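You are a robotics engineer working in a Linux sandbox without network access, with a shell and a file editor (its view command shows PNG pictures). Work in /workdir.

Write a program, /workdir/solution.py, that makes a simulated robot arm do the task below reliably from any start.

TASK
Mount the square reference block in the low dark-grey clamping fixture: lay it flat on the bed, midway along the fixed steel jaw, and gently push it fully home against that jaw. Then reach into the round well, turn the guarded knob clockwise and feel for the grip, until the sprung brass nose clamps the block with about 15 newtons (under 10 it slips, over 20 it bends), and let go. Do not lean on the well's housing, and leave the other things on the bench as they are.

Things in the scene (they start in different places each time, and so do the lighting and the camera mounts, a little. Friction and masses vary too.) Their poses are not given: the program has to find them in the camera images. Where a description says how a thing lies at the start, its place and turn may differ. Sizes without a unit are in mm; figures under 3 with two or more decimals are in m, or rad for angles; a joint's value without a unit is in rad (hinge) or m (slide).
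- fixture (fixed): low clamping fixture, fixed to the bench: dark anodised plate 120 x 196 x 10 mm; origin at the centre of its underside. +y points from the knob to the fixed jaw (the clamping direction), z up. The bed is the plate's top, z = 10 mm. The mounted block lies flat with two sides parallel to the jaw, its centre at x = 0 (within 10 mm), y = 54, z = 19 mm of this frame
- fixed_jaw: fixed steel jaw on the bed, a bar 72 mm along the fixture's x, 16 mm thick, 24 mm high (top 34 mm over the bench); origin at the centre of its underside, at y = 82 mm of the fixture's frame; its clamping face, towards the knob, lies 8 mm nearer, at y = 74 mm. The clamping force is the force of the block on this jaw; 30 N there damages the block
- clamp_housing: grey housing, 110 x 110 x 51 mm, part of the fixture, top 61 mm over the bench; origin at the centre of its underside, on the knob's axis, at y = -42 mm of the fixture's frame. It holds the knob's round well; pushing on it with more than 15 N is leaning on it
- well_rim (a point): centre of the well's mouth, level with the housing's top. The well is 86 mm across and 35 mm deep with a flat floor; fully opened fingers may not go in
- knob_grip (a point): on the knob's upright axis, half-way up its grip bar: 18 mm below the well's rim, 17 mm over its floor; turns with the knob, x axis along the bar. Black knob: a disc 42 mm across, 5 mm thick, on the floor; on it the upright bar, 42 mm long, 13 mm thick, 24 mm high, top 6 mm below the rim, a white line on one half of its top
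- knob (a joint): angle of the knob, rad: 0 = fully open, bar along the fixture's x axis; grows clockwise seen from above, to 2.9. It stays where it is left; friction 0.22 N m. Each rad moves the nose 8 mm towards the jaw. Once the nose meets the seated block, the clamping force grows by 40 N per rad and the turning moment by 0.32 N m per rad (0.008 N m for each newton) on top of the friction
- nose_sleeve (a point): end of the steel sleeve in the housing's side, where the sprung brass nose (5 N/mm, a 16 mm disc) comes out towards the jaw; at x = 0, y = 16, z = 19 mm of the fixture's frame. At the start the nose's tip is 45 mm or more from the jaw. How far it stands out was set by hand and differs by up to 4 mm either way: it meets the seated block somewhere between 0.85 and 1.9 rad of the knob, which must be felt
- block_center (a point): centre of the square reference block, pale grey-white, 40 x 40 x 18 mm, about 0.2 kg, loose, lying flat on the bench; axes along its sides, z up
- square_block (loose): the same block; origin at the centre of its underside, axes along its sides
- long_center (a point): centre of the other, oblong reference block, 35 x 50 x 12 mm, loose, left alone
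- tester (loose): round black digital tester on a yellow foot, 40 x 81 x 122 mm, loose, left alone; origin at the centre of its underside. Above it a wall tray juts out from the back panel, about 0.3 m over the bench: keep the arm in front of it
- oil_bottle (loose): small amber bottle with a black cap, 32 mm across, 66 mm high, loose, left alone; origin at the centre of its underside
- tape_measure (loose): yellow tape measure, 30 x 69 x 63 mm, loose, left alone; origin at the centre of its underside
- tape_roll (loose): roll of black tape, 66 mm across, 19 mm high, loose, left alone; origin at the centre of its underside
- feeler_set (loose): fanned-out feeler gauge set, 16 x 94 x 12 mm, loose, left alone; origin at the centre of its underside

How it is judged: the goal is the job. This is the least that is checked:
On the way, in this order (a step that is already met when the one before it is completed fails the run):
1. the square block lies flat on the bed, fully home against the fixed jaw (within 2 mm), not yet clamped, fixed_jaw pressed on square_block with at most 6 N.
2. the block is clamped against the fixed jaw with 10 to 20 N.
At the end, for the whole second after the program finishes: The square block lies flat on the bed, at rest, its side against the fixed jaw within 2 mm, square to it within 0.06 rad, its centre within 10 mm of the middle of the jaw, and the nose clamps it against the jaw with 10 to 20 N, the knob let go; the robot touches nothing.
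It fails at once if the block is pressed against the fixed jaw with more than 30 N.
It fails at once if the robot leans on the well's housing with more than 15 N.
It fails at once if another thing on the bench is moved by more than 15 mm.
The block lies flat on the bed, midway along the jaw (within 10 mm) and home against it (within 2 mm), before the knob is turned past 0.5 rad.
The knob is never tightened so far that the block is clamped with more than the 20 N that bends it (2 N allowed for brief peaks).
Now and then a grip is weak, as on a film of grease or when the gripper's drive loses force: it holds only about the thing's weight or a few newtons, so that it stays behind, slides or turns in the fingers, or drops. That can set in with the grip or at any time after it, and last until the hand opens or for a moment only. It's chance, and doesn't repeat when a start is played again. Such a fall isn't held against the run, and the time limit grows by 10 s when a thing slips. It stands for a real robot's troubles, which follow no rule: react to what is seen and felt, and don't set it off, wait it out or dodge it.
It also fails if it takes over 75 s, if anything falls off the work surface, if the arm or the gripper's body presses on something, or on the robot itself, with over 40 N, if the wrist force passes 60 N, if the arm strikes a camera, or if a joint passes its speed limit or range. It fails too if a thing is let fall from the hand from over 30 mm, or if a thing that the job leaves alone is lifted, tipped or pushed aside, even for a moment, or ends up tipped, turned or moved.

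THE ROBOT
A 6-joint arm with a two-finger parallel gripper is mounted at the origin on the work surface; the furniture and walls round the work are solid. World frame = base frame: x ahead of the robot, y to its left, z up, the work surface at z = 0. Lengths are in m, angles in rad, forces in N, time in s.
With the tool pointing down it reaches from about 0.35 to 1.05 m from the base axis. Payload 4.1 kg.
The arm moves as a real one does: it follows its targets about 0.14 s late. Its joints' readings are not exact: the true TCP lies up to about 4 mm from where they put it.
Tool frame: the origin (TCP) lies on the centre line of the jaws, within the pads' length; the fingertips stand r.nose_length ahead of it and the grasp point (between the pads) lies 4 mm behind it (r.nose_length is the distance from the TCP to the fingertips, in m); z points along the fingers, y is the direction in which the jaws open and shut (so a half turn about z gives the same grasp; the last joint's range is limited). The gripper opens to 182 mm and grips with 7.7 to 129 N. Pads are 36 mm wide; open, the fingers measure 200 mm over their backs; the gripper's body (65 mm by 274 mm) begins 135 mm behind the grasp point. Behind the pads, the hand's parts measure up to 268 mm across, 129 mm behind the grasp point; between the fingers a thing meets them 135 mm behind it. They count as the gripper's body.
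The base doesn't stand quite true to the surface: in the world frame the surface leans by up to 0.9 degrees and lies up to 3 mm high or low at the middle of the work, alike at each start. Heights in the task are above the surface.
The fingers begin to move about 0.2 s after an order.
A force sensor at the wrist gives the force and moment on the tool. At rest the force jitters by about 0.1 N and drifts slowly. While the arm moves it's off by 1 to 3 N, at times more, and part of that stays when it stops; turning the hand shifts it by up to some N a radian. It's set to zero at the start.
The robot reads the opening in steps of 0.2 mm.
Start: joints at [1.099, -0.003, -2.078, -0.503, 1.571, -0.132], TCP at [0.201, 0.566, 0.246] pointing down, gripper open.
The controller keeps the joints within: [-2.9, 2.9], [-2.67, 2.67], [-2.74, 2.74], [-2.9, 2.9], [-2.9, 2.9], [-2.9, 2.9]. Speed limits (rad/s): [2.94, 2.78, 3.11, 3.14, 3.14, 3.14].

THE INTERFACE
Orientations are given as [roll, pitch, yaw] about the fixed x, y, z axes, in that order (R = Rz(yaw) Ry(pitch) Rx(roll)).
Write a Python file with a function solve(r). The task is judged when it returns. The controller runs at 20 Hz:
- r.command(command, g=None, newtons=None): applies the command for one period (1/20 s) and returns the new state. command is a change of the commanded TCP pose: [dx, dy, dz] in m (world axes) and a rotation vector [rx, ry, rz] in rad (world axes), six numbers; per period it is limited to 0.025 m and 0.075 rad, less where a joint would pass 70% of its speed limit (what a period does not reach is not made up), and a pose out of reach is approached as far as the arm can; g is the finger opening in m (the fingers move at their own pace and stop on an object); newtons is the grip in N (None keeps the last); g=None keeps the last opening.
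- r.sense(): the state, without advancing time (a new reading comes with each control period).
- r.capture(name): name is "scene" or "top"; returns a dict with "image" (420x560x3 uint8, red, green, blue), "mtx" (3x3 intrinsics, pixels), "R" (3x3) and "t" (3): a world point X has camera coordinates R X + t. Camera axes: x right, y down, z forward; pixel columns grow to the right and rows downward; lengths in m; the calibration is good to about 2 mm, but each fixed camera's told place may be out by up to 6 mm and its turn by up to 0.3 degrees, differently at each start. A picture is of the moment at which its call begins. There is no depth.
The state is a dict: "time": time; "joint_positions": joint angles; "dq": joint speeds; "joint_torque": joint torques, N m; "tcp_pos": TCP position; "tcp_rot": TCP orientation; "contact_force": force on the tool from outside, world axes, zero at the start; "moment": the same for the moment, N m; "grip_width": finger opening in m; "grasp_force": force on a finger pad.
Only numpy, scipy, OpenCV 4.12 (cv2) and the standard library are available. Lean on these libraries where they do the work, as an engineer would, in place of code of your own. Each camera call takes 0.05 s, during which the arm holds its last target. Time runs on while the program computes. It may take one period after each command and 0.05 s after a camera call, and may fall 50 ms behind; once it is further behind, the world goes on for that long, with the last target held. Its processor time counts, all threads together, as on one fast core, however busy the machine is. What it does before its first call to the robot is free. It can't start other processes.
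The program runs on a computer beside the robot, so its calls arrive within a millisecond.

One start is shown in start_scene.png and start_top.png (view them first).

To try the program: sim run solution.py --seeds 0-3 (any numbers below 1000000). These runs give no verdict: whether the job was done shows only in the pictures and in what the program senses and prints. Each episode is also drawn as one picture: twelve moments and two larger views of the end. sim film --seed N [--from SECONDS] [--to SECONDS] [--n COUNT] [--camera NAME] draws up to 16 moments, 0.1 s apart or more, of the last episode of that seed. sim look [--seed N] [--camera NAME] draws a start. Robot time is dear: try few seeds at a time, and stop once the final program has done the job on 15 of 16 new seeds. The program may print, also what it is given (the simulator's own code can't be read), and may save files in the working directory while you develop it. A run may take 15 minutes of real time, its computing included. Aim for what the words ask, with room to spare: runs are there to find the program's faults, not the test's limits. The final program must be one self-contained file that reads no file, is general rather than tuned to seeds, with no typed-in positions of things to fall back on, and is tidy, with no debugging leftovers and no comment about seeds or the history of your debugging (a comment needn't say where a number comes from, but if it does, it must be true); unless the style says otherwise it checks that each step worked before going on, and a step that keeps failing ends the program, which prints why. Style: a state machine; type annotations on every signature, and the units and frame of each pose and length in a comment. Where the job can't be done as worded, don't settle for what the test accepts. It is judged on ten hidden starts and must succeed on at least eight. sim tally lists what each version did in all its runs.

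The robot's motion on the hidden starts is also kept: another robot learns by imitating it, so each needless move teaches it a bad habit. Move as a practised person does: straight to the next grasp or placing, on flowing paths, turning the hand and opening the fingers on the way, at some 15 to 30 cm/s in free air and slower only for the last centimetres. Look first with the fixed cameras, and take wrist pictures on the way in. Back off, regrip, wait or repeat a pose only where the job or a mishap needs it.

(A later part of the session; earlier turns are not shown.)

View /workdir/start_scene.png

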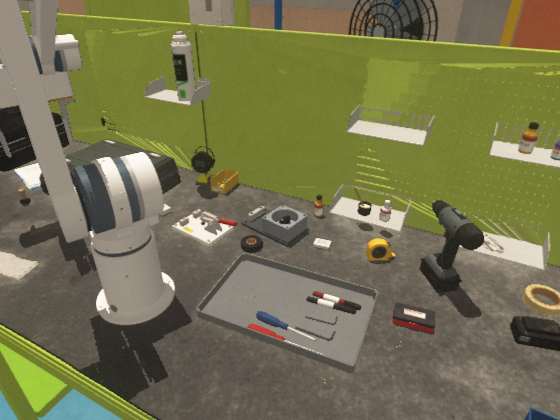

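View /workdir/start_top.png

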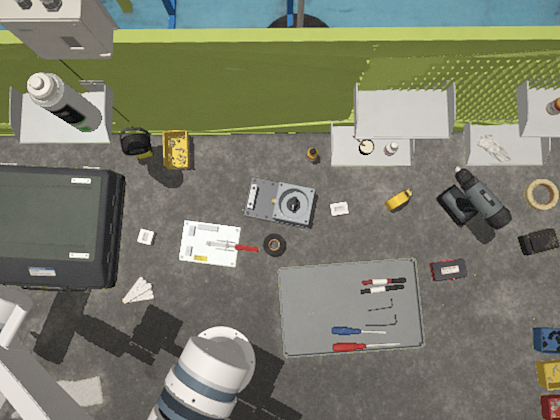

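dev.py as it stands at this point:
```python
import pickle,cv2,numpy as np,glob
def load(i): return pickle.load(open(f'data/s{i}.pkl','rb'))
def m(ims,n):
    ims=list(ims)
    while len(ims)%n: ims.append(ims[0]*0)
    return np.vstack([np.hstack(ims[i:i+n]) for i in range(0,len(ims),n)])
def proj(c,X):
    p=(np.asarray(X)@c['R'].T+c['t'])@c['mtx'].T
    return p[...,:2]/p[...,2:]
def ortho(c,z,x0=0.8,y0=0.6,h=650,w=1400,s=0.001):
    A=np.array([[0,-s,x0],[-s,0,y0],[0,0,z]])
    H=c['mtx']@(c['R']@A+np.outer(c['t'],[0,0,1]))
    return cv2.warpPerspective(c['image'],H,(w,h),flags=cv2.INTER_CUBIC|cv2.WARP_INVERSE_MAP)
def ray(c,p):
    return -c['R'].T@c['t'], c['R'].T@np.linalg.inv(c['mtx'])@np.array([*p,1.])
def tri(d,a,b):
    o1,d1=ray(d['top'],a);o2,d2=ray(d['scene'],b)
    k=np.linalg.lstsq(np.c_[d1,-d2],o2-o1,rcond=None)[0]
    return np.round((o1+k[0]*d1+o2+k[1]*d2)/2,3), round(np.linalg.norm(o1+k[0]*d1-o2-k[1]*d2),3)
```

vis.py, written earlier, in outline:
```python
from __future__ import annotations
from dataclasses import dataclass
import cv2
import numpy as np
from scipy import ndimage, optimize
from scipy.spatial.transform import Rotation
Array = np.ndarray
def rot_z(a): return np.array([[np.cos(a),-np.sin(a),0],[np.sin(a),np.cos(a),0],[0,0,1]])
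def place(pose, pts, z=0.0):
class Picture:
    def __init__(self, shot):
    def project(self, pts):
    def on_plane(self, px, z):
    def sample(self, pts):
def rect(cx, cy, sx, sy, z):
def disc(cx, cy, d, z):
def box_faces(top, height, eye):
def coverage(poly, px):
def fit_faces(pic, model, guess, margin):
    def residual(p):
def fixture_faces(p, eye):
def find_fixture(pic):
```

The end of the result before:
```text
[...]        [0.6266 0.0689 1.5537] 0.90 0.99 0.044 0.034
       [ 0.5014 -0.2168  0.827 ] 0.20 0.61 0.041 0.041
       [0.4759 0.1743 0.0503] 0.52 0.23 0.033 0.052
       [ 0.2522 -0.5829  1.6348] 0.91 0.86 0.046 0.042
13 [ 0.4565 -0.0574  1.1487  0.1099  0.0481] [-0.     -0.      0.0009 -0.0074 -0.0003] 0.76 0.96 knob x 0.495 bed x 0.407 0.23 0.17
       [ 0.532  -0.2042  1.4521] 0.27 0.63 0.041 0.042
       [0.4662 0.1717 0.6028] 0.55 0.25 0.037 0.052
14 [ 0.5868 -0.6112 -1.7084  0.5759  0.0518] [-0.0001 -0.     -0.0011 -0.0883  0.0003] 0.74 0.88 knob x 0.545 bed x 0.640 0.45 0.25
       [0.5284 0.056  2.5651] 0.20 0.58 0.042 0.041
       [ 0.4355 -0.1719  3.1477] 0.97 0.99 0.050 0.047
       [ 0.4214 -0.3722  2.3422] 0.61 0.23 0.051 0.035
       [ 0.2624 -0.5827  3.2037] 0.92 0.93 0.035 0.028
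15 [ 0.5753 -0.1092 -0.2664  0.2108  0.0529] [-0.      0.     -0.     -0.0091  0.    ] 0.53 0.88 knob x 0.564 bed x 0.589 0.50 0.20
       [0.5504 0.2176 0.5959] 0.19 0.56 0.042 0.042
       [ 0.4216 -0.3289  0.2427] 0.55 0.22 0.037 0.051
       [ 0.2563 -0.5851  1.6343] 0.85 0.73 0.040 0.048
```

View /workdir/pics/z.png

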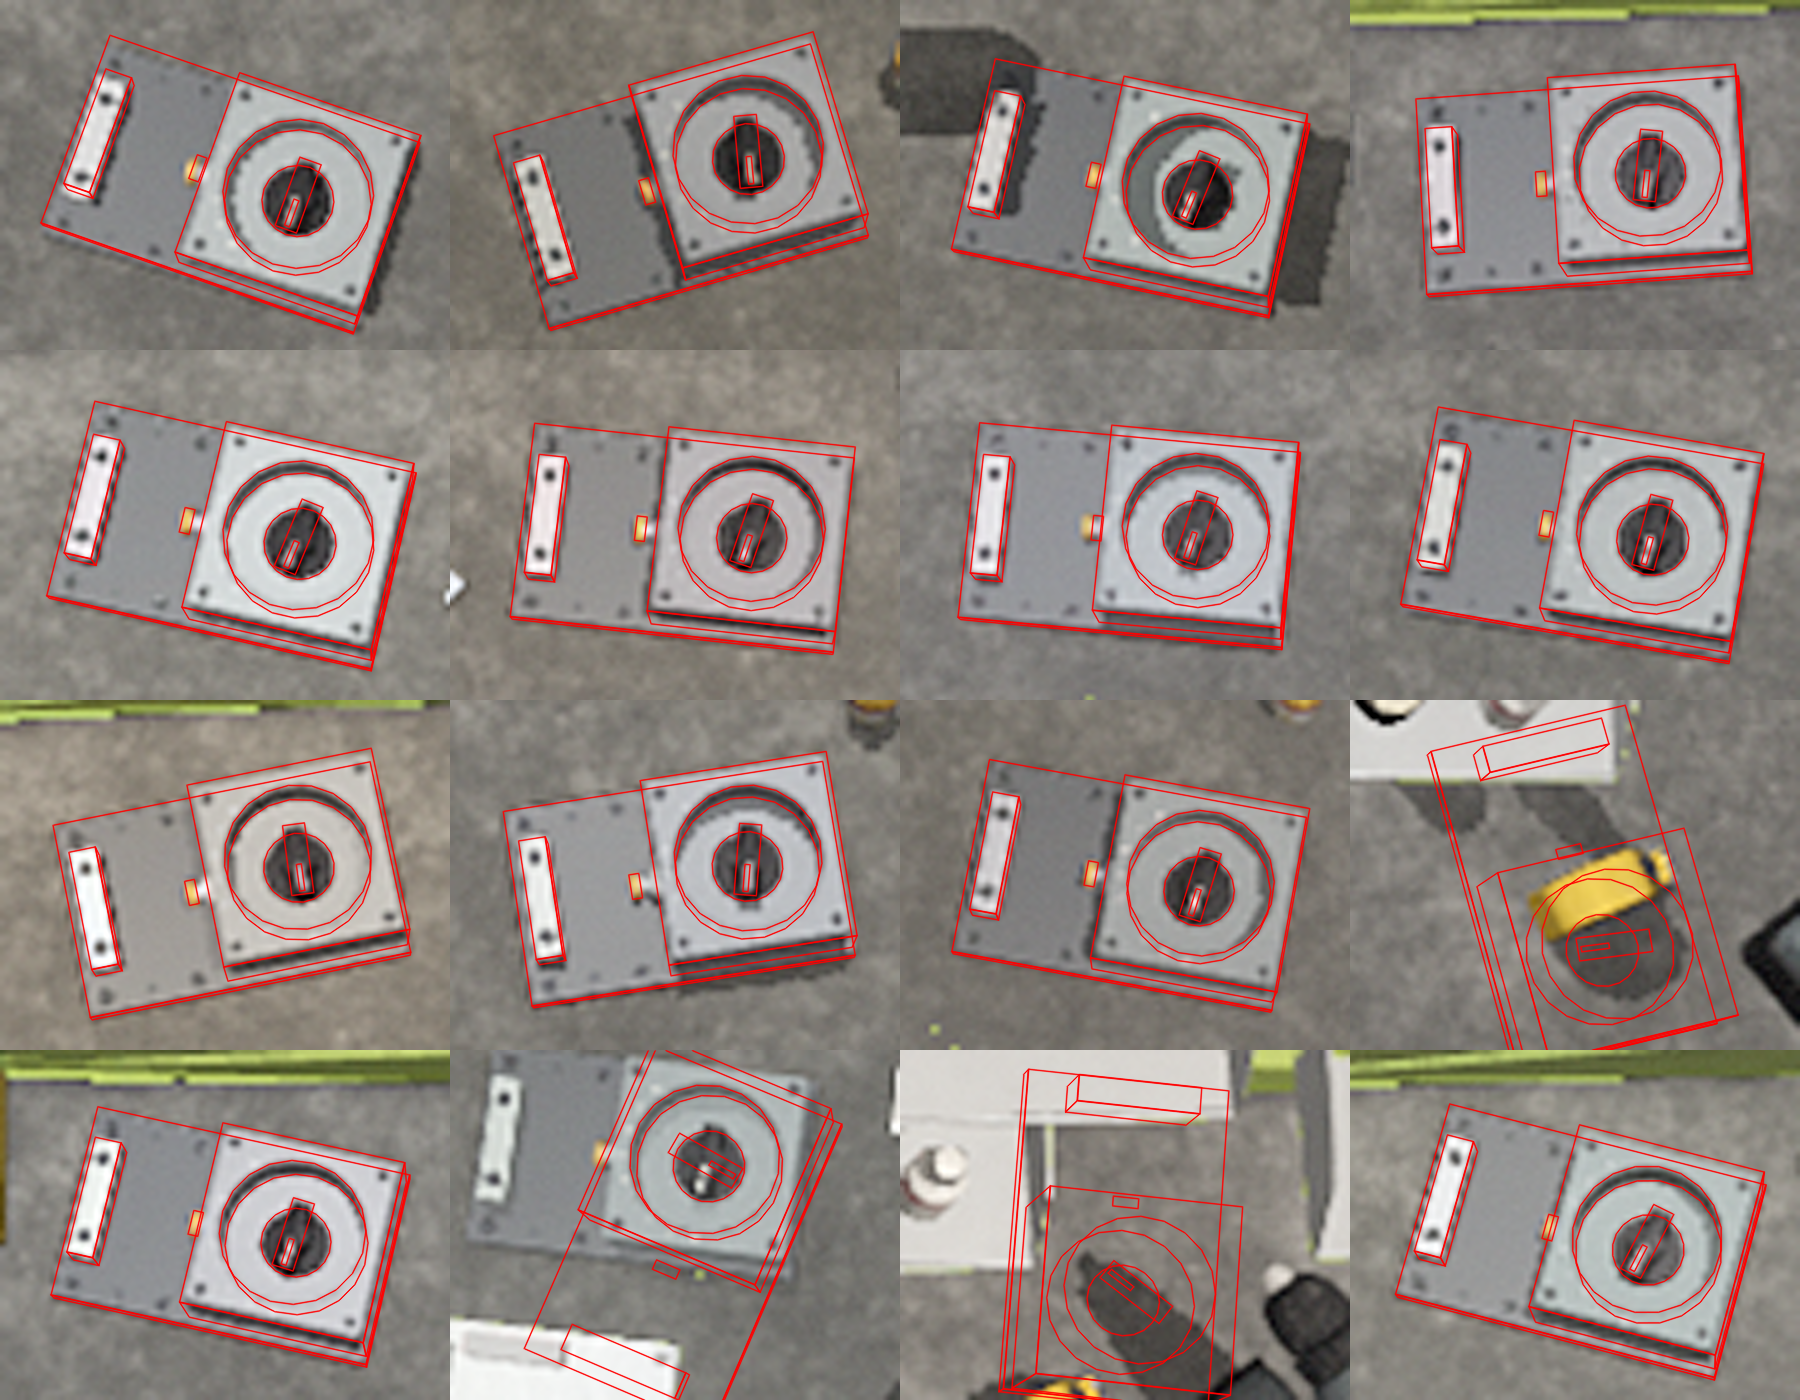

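```bash
cd /workdir; cat > exp2.py <<'E'
import numpy as np, pickle
from scipy.spatial.transform import Rotation as Ro
def solve(r):
    s=r.sense(); P=s['tcp_pos'].copy(); R=Ro.from_euler('xyz',s['tcp_rot'])
    log=[]; pics=[]
    def go(p,yaw,T,g=None,tilt=(0,0),lin=False):
        nonlocal P,R
        p=np.array(p); P0=P.copy(); R0=R; w=(Ro.from_rotvec([*tilt,0])*Ro.from_euler('xyz',[np.pi,0,yaw])*R0.inv()).as_rotvec()
        n=int(T*20)
        for i in range(1,n+1):
            u=i/n; u=u if lin else u*u*(3-2*u)
            Pn=P0+(p-P0)*u; Rn=Ro.from_rotvec(w*u)*R0
            s=r.command(np.r_[Pn-P,(Rn*R.inv()).as_rotvec()],g); P,R=Pn,Rn
            log.append(dict(s,P=P.copy(),R=R.as_matrix()))
    def snap():
        pics.append(dict(s=r.sense(),top=r.capture('top')))
    go([.42,.1,.2],1.57,2.2,.05); snap()
    go([.5,-.1,.1],1.57,1.5,tilt=(.1,-.25)); go(P,1.57,1.,tilt=(.1,-.25)); snap()
    go([.5,-.1,.1],1.57,1.); go(P,1.57,1.); snap()
    for d in ([0,.012,0],[0,-.012,0]): go(P+d,1.57,2.5,lin=True)
    go(P,1.57,1)
    for d in ([0,.002,0],[0,-.002,0],[.002,0,0],[-.002,0,0],[0,0,-.002],[0,0,.002]): go(P+d,1.57,.1,lin=True); go(P,1.57,1.3)
    for d in ([0,0,-.015],[0,0,.015]): go(P+d,1.57,1.5,lin=True)
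    go(P,0,1.5,tilt=(0,-.18)); go(P,0,1,tilt=(0,-.18)); snap()
    go(P,-2.2,4,tilt=(0,-.18),lin=True); snap()
    pickle.dump((log,pics),open('data/exp2.pkl','wb'))
E
sim run exp2.py --seeds 7
cat > kin.py <<'E'
from dev import *
from scipy.spatial.transform import Rotation as Ro
from scipy.optimize import least_squares
np.set_printoptions(precision=4,suppress=True,linewidth=220)
log=pickle.load(open('data/exp1.pkl','rb'))[0]+pickle.load(open('data/exp2.pkl','rb'))[0]
Q=np.array([s['joint_positions'] for s in log]); X=np.array([s['tcp_pos'] for s in log]); RR=Ro.from_euler('xyz',[s['tcp_rot'] for s in log])
def frames(q,s5):
    rv=lambda ax,a: Ro.from_rotvec(np.outer(a,ax))
    R1=rv([0,0,1],q[:,0]);R2=R1*rv([0,1,0],q[:,1]);R3=R2*rv([0,-1,0],q[:,2]);R4=R3*rv([0,1,0],q[:,3])
    R5=R4*rv([0,0,s5],q[:,4]-np.pi/2); R6=R5*rv([1,0,0],q[:,5])
    return R1,R2,R3,R4,R5,R6
for s5 in(1,-1):
    F=frames(Q,s5); E=(F[5].inv()*RR); print(s5,E[0].as_matrix().round(3),(E*E[0].inv()).magnitude().max())
    if (E*E[0].inv()).magnitude().max()<.02:
        A=np.concatenate([f.as_matrix() for f in F],axis=2).reshape(-1,18)
        use=[0,1,2,3,5,6,8,11,12,13]
        c=np.linalg.lstsq(A[:,use],X.ravel(),rcond=1e-6)[0]; full=np.zeros(18); full[use]=c; print(full.reshape(6,3),np.abs(A[:,use]@c-X.ravel()).max())
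E
python3 kin.py
```

```text
seed 7: ran (32.15 s)
  peaks (forces smoothed over 0.04 s; joint_speed as a share of its limit): {'wrist_N': 1.76, 'joint_speed': 0.47}
seed 7 drawn, picture: /workdir/pics/film_20_7.png
1 run
1 [[-0.  0.  1.]
 [ 0. -1.  0.]
 [ 1.  0.  0.]] 1.2317278085340306e-15
[[-0.      0.0787  0.3116]
 [-0.      0.      0.4483]
 [-0.      0.      0.4265]
 [ 0.      0.      0.2227]
 [ 0.3075 -0.      0.    ]
 [ 0.      0.      0.    ]] 8.326672684688674e-16
-1 [[ 0. -0.  1.]
 [-0. -1. -0.]
 [ 1.  0. -0.]] 0.4075933910635047
```

```bash
cd /workdir; cat >> dev.py <<'E'
from scipy.spatial.transform import Rotation as Ro
np.set_printoptions(precision=4,suppress=True,linewidth=220)
AX=np.array([[0,0,1],[0,1,0],[0,-1,0],[0,1,0],[0,0,1],[1,0,0.]]);LK=np.array([[0,.0787,.3116],[0,0,.4483],[0,0,.4265],[0,0,.2227],[.3075,0,0],[0,0,0]])
def fk(q):
    R=np.eye(3);p=np.zeros(3);a=[];o=[]
    for i in range(6):
        a.append(R@AX[i]);o.append(p); R=R@Ro.from_rotvec(AX[i]*(q[i]-(np.pi/2 if i==4 else 0))).as_matrix(); p=p+R@LK[i]
    a=np.array(a);return p,R@np.array([[0,0,1],[0,-1,0],[1,0,0]]),np.vstack([np.cross(a,p-np.array(o)).T,a.T])
def ik(P,R,q):
    for _ in range(4):
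        p,r,J=fk(q); q=q+np.linalg.solve(J,np.r_[P-p,Ro.from_matrix(R@r.T).as_rotvec()])
    return q
def plot(panels,t,W=1800,H=200,fn='pics/z.png'):
    out=[];cols=[(200,0,0),(0,150,0),(0,0,220),(0,160,200),(160,0,160),(90,90,90)]
    t=np.array(t)
    for name,Y in panels:
        Y=np.array(Y,float).reshape(len(t),-1); im=np.full((H,W,3),255,np.uint8); lo,hi=np.nanmin(Y),np.nanmax(Y)+1e-9
        fx=lambda t_:(t_-t[0])/(t[-1]-t[0])*(W-70)+60; fy=lambda y:H-15-(y-lo)/(hi-lo)*(H-30)
        for k in np.arange(np.ceil(t[0]),t[-1],1): cv2.line(im,(int(fx(k)),0),(int(fx(k)),H),(230,)*3); cv2.putText(im,'%d'%k,(int(fx(k)),H-2),0,.35,(0,0,0))
        st=10**np.floor(np.log10((hi-lo)/2)); st*=1 if (hi-lo)/st<8 else 2
        for y in np.arange(np.ceil(lo/st)*st,hi,st): cv2.line(im,(60,int(fy(y))),(W,int(fy(y))),(225,)*3); cv2.putText(im,'%.4g'%round(y,8),(2,int(fy(y))+4),0,.38,(0,0,0))
        for j in range(Y.shape[1]): cv2.polylines(im,[(np.c_[fx(t),fy(np.nan_to_num(Y[:,j],nan=lo))]*16).astype(np.int32)],False,cols[j%6],1,cv2.LINE_AA,4)
        cv2.putText(im,name,(70,14),0,.5,(0,0,0)); out.append(im)
    cv2.imwrite(fn,np.vstack(out))
E
python3 - <<'E'
from dev import *
log,pics=pickle.load(open('data/exp2.pkl','rb'))
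t=[s['time'] for s in log]; Q=np.array([s['joint_positions'] for s in log]); QT=np.array([ik(s['P'],s['R'],s['joint_positions']) for s in log]); T=np.array([s['joint_torque'] for s in log])
k=slice(60,None); t=t[k]
e=(QT-Q)[k]*1000
plot([('J1 err mrad, torque/5',np.c_[e[:,0].clip(-25,25),T[k,0]/5]),('J2',np.c_[e[:,1].clip(-25,25),T[k,1]/5]),('J3',np.c_[e[:,2].clip(-25,25),T[k,2]/5]),('J4',np.c_[e[:,3].clip(-25,25),T[k,3]]),('J5',np.c_[e[:,4].clip(-25,25),T[k,4]]),('pos err',np.array([s['tcp_pos']-s['P'] for s in log])[k].clip(-.01,.01)*1000),('F',[s['contact_force'] for s in log[k]]),('M',[s['moment'] for s in log[k]])],t,H=190)
E
```

View /workdir/pics/z.png

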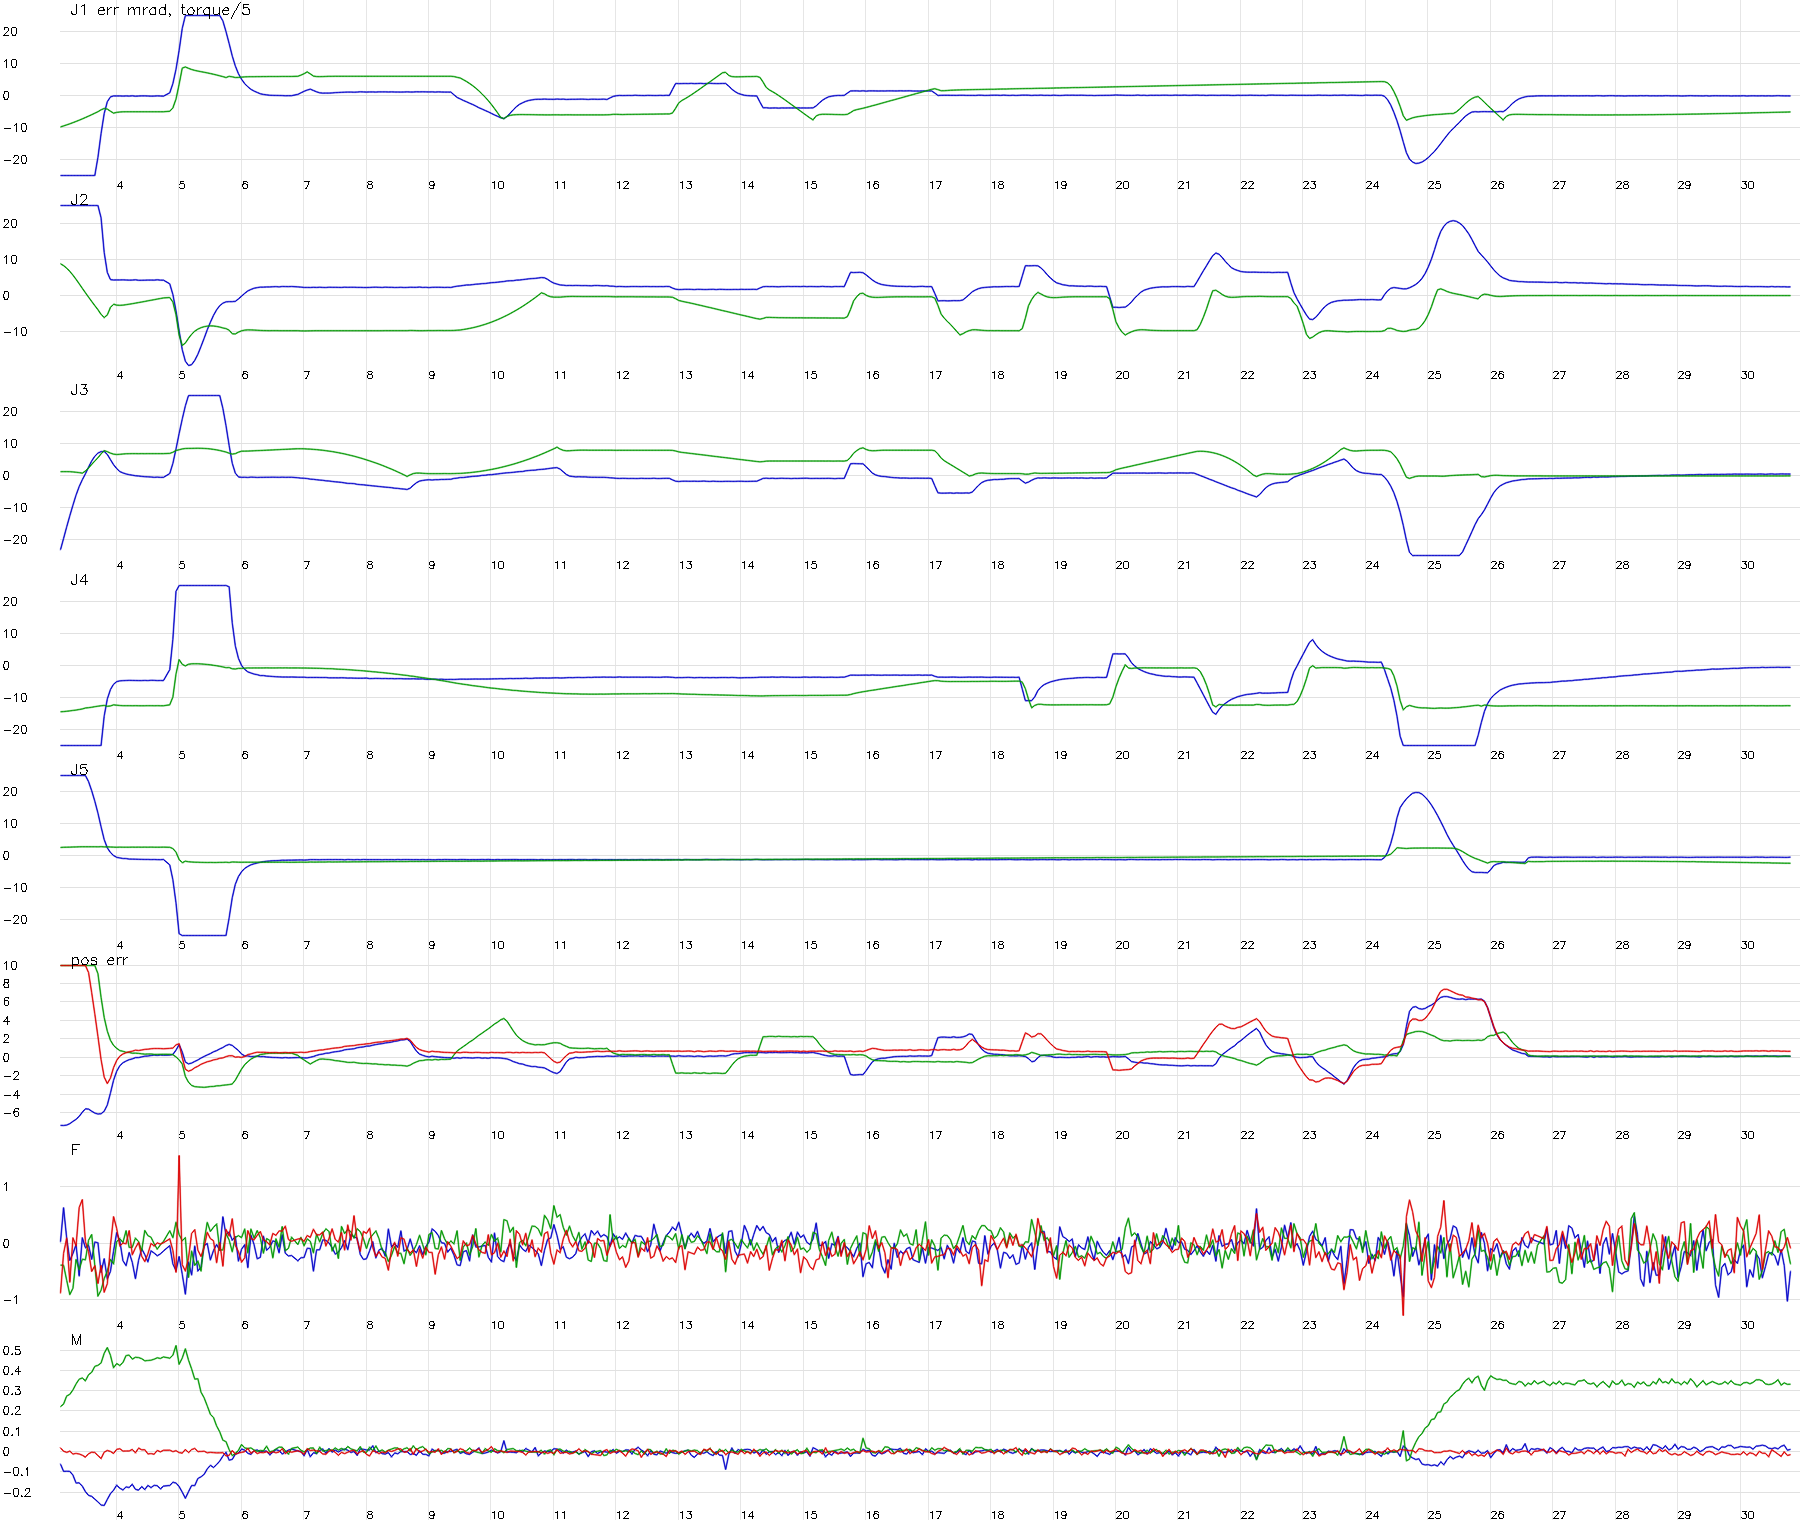

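```bash
cd /workdir; python3 - <<'E'
from dev import *
from vis import *
pics=pickle.load(open('data/exp1.pkl','rb'))[1]+pickle.load(open('data/exp2.pkl','rb'))[1]
ims=[]
for H in (.25,.26):
 for p in pics:
    pic=Picture(p['top']); s=p['s']; R=Ro.from_euler('xyz',s['tcp_rot']).as_matrix(); c=s['tcp_pos']-H*R[:,2]
    a,b=np.mgrid[-.06:.06:.0005,-.165:.165:.0005]
    im=pic.sample(c+a[...,None]*R[:,0]+b[...,None]*R[:,1])
    g=np.gradient(ndimage.gaussian_filter(im,2))
    def pk(v,x): k=np.argmax(v); return x[k]*1000
    out=[]
    for sg in(1,-1):
        sel=(b[0]*sg>.07)&(b[0]*sg<.12); v=g[0][:,sel].mean(1); lo,hi=pk(v,a[:,0]),pk(-v,a[:,0]); out+=[(lo+hi)/2,hi-lo]
    v=g[1][100:140].mean(0); lo,hi=pk(v[:120],b[0,:120]),pk(-v[-120:],b[0,-120:]); out+=[(lo+hi)/2,hi-lo]
    print(H,np.round(out,1),'world',np.round((out[0]*R[:,0]+out[4]*R[:,1])[:2],1),s['tcp_pos'],s['tcp_rot'])
    if H==.25: ims.append(im.astype(np.uint8))
cv2.imwrite('pics/z.png',m(ims,2))
E
```

View /workdir/pics/z.png

```text
0.25 [ -2.   67.    8.8  83.5  -3.5 286. ] world [-3.5 -2. ] [0.4192 0.1    0.1998] [-3.1402  0.0001  1.5702]
0.25 [ -0.5  67.    2.3  66.5   3.  278. ] world [-0.5 -3. ] [ 0.4602 -0.0993  0.0906] [-3.1405 -0.0017 -0.    ]
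0.25 [ -4.8  66.5 -40.2  -9.5   1.2 278.5] world [ 1.2 -4.8] [ 0.5007 -0.0999  0.0911] [ 3.14   -0.0012  1.5692]
0.25 [ -4.8  66.5 -21.5  28.    1.5 278. ] world [ 1.5 -4.7] [ 0.5464 -0.0973  0.0907] [-3.141  -0.0008  1.574 ]
0.25 [ -6.5  66.   -4.5  67.    0.2 278.5] world [ 0.2 -6.5] [ 0.42   -0.3298  0.0205] [-3.1412 -0.0012  1.5699]
0.25 [ -1.5  67.   10.5  73.  -10.5 300. ] world [-10.5  -1.4] [0.416  0.1061 0.2027] [ 3.1384 -0.0002  1.5648]
0.25 [ -4.   67.  -32.2   6.5  -1.  278. ] world [-0.9 -4. ] [ 0.5003 -0.0996  0.101 ] [ 2.8902 -0.1002  1.583 ]
0.25 [ -4.3  66.5 -20.7  27.5   1.2 279.5] world [ 1.2 -4.3] [ 0.5    -0.0995  0.1006] [-3.1416 -0.0016  1.57  ]
0.25 [ -1.7  66.5   1.   67.    1.8 277.5] world [-1.7 -1.8] [ 0.5002 -0.0998  0.1007] [ 3.1393 -0.1796  0.0172]
0.25 [  9.   83.    3.3  66.5   8.5 297. ] world [-11.7  -3.3] [ 0.5002 -0.0998  0.1007] [-2.9857  0.0932 -2.1052]
0.26 [ -5.   66.    5.8  82.5 -11.3 296.5] world [-11.3  -5. ] [0.4192 0.1    0.1998] [-3.1402  0.0001  1.5702]
0.26 [ -2.   66.    0.8  66.5   3.8 275.5] world [-2.  -3.7] [ 0.4602 -0.0993  0.0906] [-3.1405 -0.0017 -0.    ]
0.26 [ -5.5  66.  -40.8  -9.5  -1.  276. ] world [-1.  -5.5] [ 0.5007 -0.0999  0.0911] [ 3.14   -0.0012  1.5692]
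0.26 [ -5.5  66.  -22.2  27.5  -1.  275. ] world [-1.  -5.5] [ 0.5464 -0.0973  0.0907] [-3.141  -0.0008  1.574 ]
0.26 [ -5.2  65.5  -3.   66.   -1.  276. ] world [-1.  -5.2] [ 0.42   -0.3298  0.0205] [-3.1412 -0.0012  1.5699]
0.26 [ -4.5  66.    7.5  73.  -11.5 297. ] world [-11.5  -4.4] [0.416  0.1061 0.2027] [ 3.1384 -0.0002  1.5648]
0.26 [ -3.2  66.5 -31.2   6.5   0.2 275.5] world [ 0.3 -3.2] [ 0.5003 -0.0996  0.101 ] [ 2.8902 -0.1002  1.583 ]
0.26 [ -4.8  65.5 -21.5  27.   -0.8 276.5] world [-0.8 -4.7] [ 0.5    -0.0995  0.1006] [-3.1416 -0.0016  1.57  ]
0.26 [ -1.5  66.    1.5  66.    2.2 275.5] world [-1.4 -2.3] [ 0.5002 -0.0998  0.1007] [ 3.1393 -0.1796  0.0172]
0.26 [  9.2  82.5   3.5  66.    7.8 293.5] world [-11.2  -3.9] [ 0.5002 -0.0998  0.1007] [-2.9857  0.0932 -2.1052]
```

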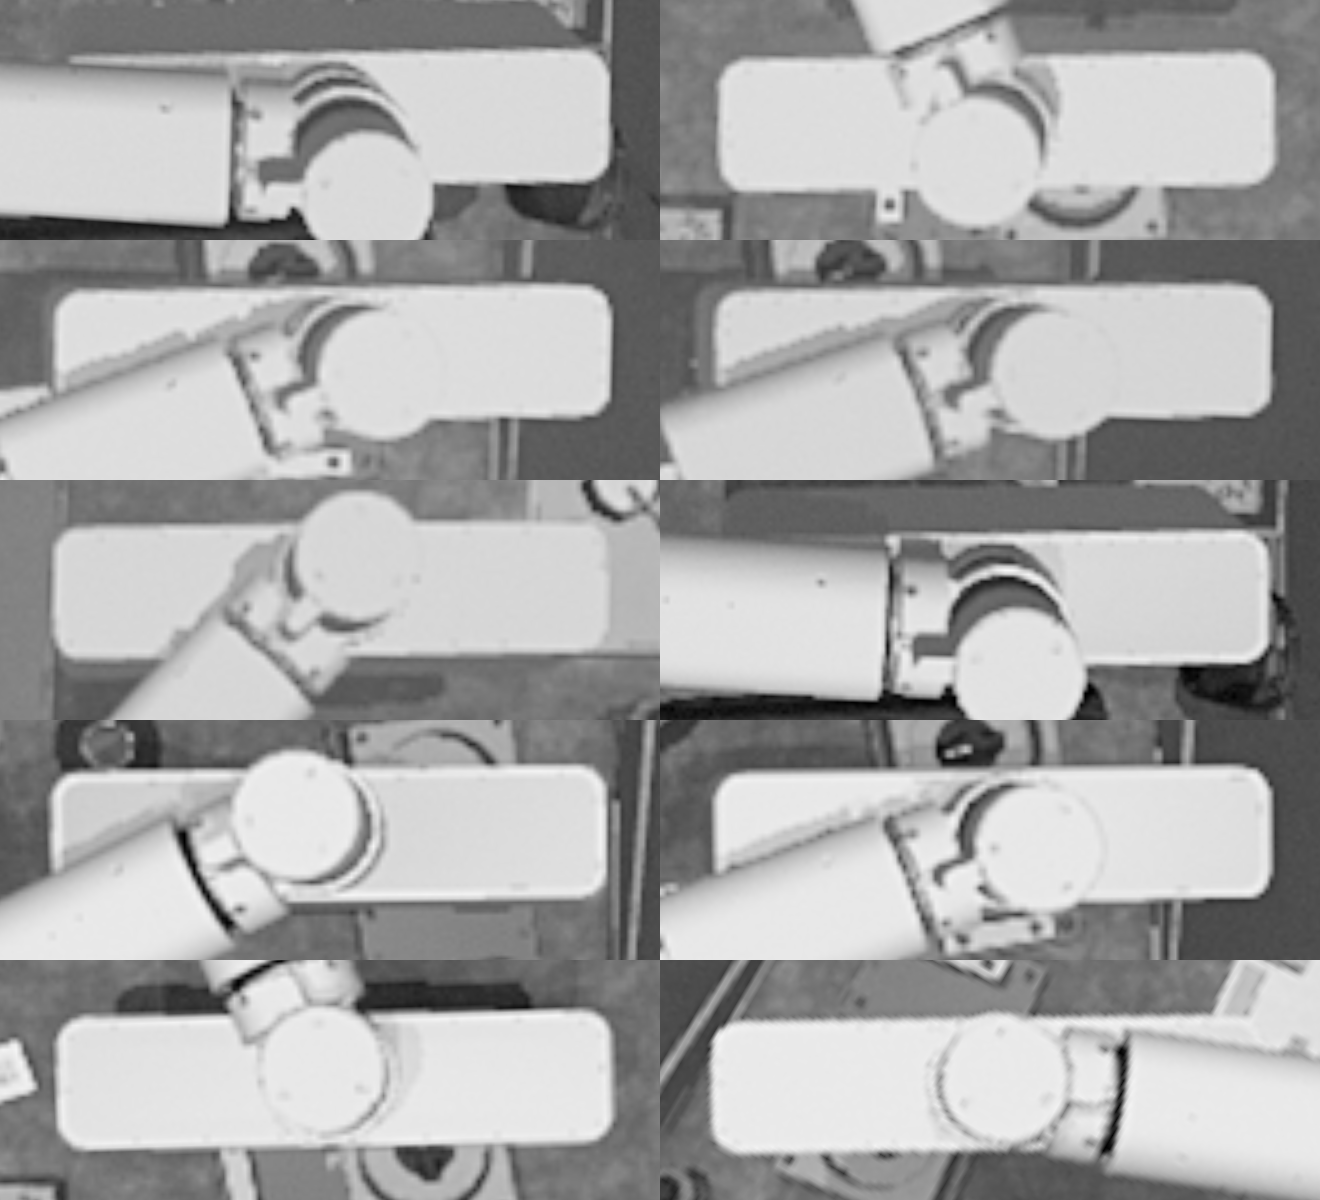

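```bash
cd /workdir; python3 - <<'E'
from dev import *
log,pics=pickle.load(open('data/exp2.pkl','rb'))
t=np.array([s['time'] for s in log]); Q=np.array([s['joint_positions'] for s in log]); QT=np.array([ik(s['P'],s['R'],s['joint_positions']) for s in log])
for j,(a,b) in ((5,(24,31)),(0,(0,3.9)),(1,(0,6)),(3,(0,6))):
    k=np.where((t>a)&(t<b))[0]; k=k[k>8]; k=k[(t[k]-t[k-6])<.31]
    A=np.c_[QT[k,j]-Q[k-1,j],QT[k-1,j]-Q[k-1,j],QT[k-2,j]-Q[k-1,j],np.ones(len(k))]
    for cols in ([0,1,3],[0,1,2,3]):
        c=np.linalg.lstsq(A[:,cols],Q[k,j]-Q[k-1,j],rcond=None)[0]; print(j,c,np.std(A[:,cols]@c-(Q[k,j]-Q[k-1,j])))
k=np.where((t>26.7)&(t<27.5))[0]; print(np.c_[t[k],QT[k,5]-QT[k[0],5],Q[k,5]-Q[k[0],5],QT[k,5]-Q[k,5]])
E
```

```text
5 [ 0.1297  0.2036 -0.0046] 0.001604068954019731
5 [-0.6589  2.0092 -1.1808 -0.0014] 0.001258485673741599
0 [-0.3139  0.7842 -0.0004] 0.0001935637286510372
0 [-0.3806  0.9573 -0.1297 -0.0004] 0.00019166772209459808
1 [-0.1567  0.5761 -0.0014] 0.0014892814329377313
1 [-1.4654  3.7941 -2.2678 -0.0003] 0.0009015795538983675
3 [-0.0366  0.4171  0.0006] 0.0013083836282371966
3 [-0.7702  2.1362 -1.1449  0.0003] 0.001130900029787529
[[26.75    0.      0.      0.0168]
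 [26.85    0.0275  0.      0.0443]
 [26.9     0.055   0.0068  0.065 ]
 [26.95    0.0825  0.0232  0.0761]
 [27.      0.11    0.0445  0.0823]
 [27.05    0.1375  0.069   0.0853]
 [27.1     0.165   0.095   0.0869]
 [27.15    0.1925  0.1217  0.0876]
 [27.2     0.22    0.1489  0.088 ]
 [27.25    0.2475  0.1761  0.0882]
 [27.3     0.275   0.2036  0.0883]
 [27.35    0.3025  0.231   0.0883]
 [27.4     0.33    0.2585  0.0883]
 [27.45    0.3575  0.286   0.0884]]
```

```bash
cd /workdir; cat > exp3.py <<'E'
import numpy as np
from scipy.spatial.transform import Rotation as Ro
def solve(r):
    s=r.sense(); P=s['tcp_pos'].copy(); R=Ro.from_euler('xyz',s['tcp_rot'])
    def go(p,yaw,T,g=None,stop=None):
        nonlocal P,R
        p=np.array(p); P0=P.copy(); R0=R; w=(Ro.from_euler('xyz',[np.pi,0,yaw])*R0.inv()).as_rotvec()
        n=int(T*20); f0=r.sense()['contact_force']
        for i in range(1,n+1):
            u=i/n; u=u if stop else u*u*(3-2*u)
            Pn=P0+(p-P0)*u; Rn=Ro.from_rotvec(w*u)*R0
            s=r.command(np.r_[Pn-P,(Rn*R.inv()).as_rotvec()],g); P,R=Pn,Rn
            if stop and s['contact_force'][2]-f0[2]>stop: print('touch',np.round((s['tcp_pos']-[0,0,r.nose_length])*1000,1),(s['contact_force']-f0).round(1)); break
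    go([.42,.1,.2],1.57,2.,0.)
    for x,y in ((.44,.06),(.53,-.29),(.34,-.44)):
        go([x,y,.09],1.57,1.5); go([x,y,.018],1.57,.9); go([x,y,-.002],1.57,2.5,stop=2); go([x,y,.09],1.57,.7)
E
sim run exp3.py --seeds 3,7,8,12 | grep -v drawn; python3 - <<'E'
from dev import *
d=load(15)
ims=[cv2.resize(d['scene']['image'][130:200,60:230,::-1],None,fx=8,fy=8,interpolation=cv2.INTER_CUBIC),cv2.resize(d['top']['image'][120:200,20:190,::-1],None,fx=8,fy=8,interpolation=cv2.INTER_CUBIC)]
cv2.imwrite('pics/z.png',(255*(np.vstack(ims)/255)**.6).astype(np.uint8))
E
```

View /workdir/pics/z.png

```text
seed 3: stopped at 6.02 s: the force at the wrist passed 60 N (6.02 s)
  peaks (forces smoothed over 0.04 s; joint_speed as a share of its limit): {'wrist_N': 61.94, 'joint_speed': 0.35}
  printed:
    touch [439.9  60.5  -0.7] [-16.4   0.2  27.9]
seed 7: stopped at 6.02 s: the force at the wrist passed 60 N (6.02 s)
  peaks (forces smoothed over 0.04 s; joint_speed as a share of its limit): {'wrist_N': 63.27, 'joint_speed': 0.35}
  printed:
    touch [439.9  60.5  -0.7] [-19.    0.7  30.9]
seed 8: stopped at 6.02 s: the force at the wrist passed 60 N (6.02 s)
  peaks (forces smoothed over 0.04 s; joint_speed as a share of its limit): {'wrist_N': 60.54, 'joint_speed': 0.35}
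  printed:
    touch [439.9  60.5  -0.7] [-14.3  -0.1  25.3]
seed 12: stopped at 6.02 s: the force at the wrist passed 60 N (6.02 s)
  peaks (forces smoothed over 0.04 s; joint_speed as a share of its limit): {'wrist_N': 61.85, 'joint_speed': 0.35}
  printed:
    touch [439.9  60.5  -0.7] [-16.6  -0.1  27.9]
4 run
```

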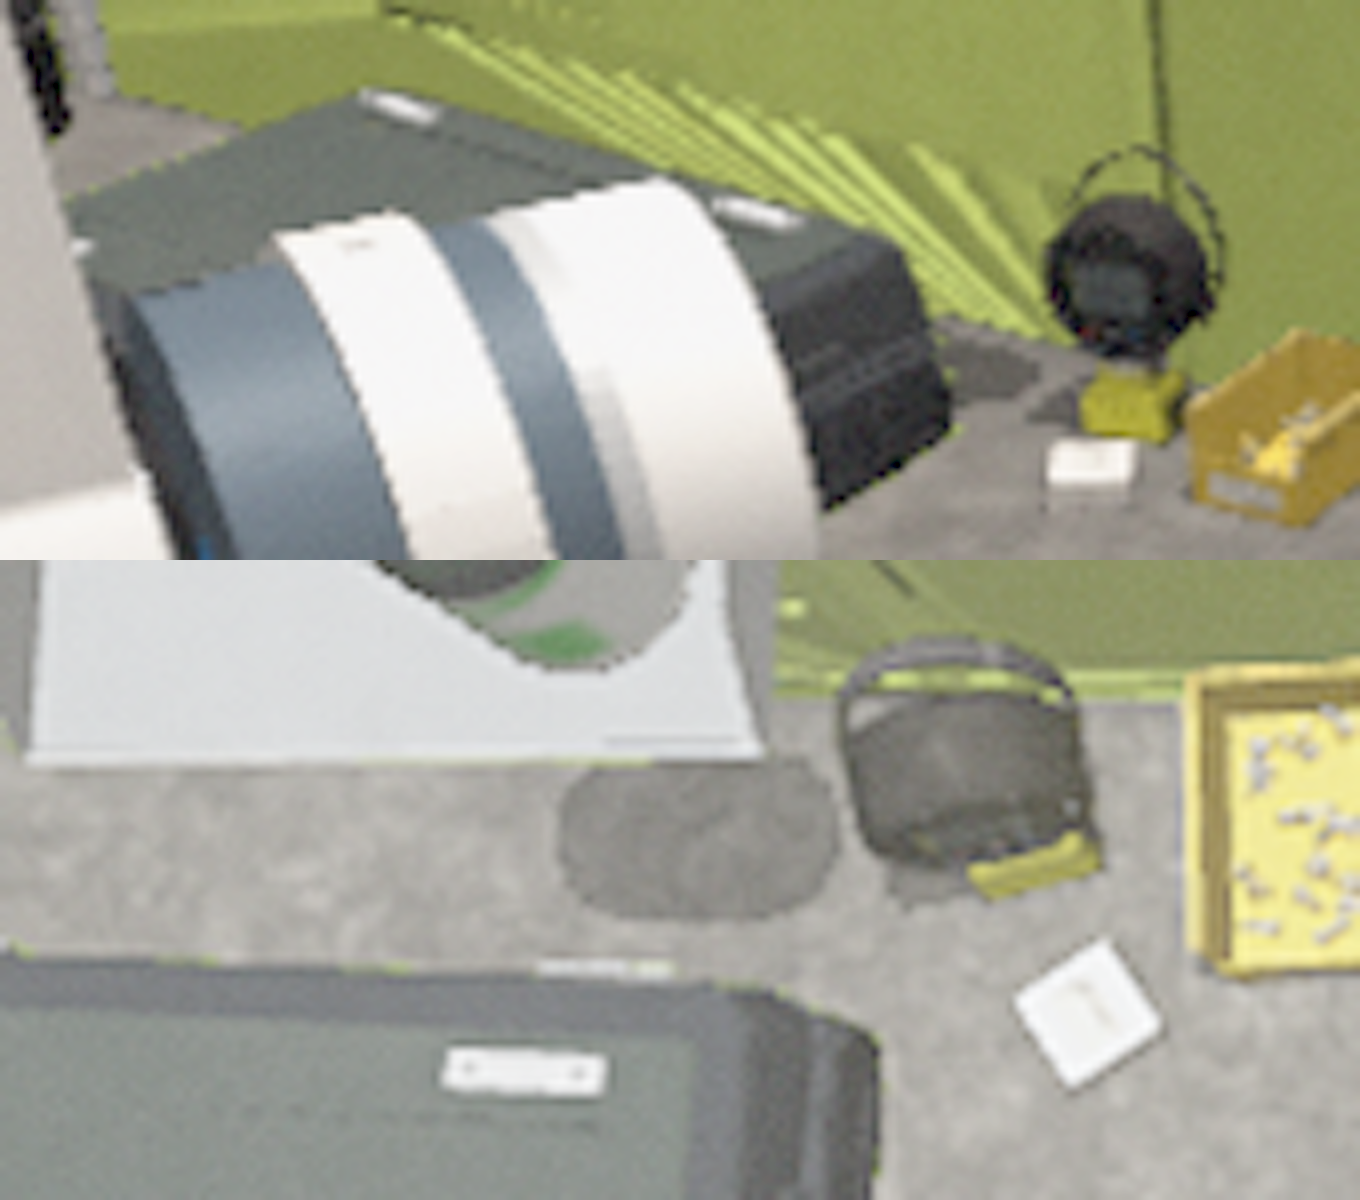

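```bash
cd /workdir; python3 - <<'E'
s=open('exp3.py').read()
s=s[:s.index("    for x,y in")]+'''    for x,y,z in ((.44,.2,.003),(.53,-.29,.003),(.34,-.44,.001),(.45,-.07,.002)):
        go([x,y,.09],1.57,1.5); go([x,y,z+.012],1.57,1.); go([x,y,z+.008],1.57,1.);go([x,y,z-.002],1.57,5,stop=1.5); go(P+[0,0,.012],1.57,.05); go([x,y,.09],1.57,.7)
'''
open('exp3.py','w').write(s)
from dev import *
d=load(15)
print(tri(d,(85.1,183.2),(154.1,156.1)), tri(d,(141.5,129.5),(202,148.5)))
E
sim run exp3.py --seeds 3 | grep -v drawn
```

```text
(array([0.512, 0.371, 0.135]), np.float64(0.007)) (array([0.65 , 0.229, 0.144]), np.float64(0.017))
seed 3: stopped at 3.43 s: the arm or the gripper's body pressed on something with over 40 N (gripper body/arm wrist3 on tray_1_c3) (3.43 s)
  peaks (forces smoothed over 0.04 s; joint_speed as a share of its limit): {'wrist_N': 44.13, 'joint_speed': 0.35}
1 run
```

```bash
cd /workdir; sed -i 's/(.44,.2,.003)/(.41,.2,.002)/' exp3.py; sim run exp3.py --seeds 3 | grep -v drawn
```

```text
seed 3: stopped at 15.59 s: the arm or the gripper's body pressed on something with over 40 N (gripper body/arm wrist3 on tray_2_c2) (15.59 s)
  peaks (forces smoothed over 0.04 s; joint_speed as a share of its limit): {'wrist_N': 46.46, 'joint_speed': 0.35}
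  printed:
    touch [4.092e+02 2.007e+02 2.000e-01] [0.5 0.4 1.7]
    touch [ 529.8 -288.9   -2.8] [-2.3  1.3  4.3]
1 run
```

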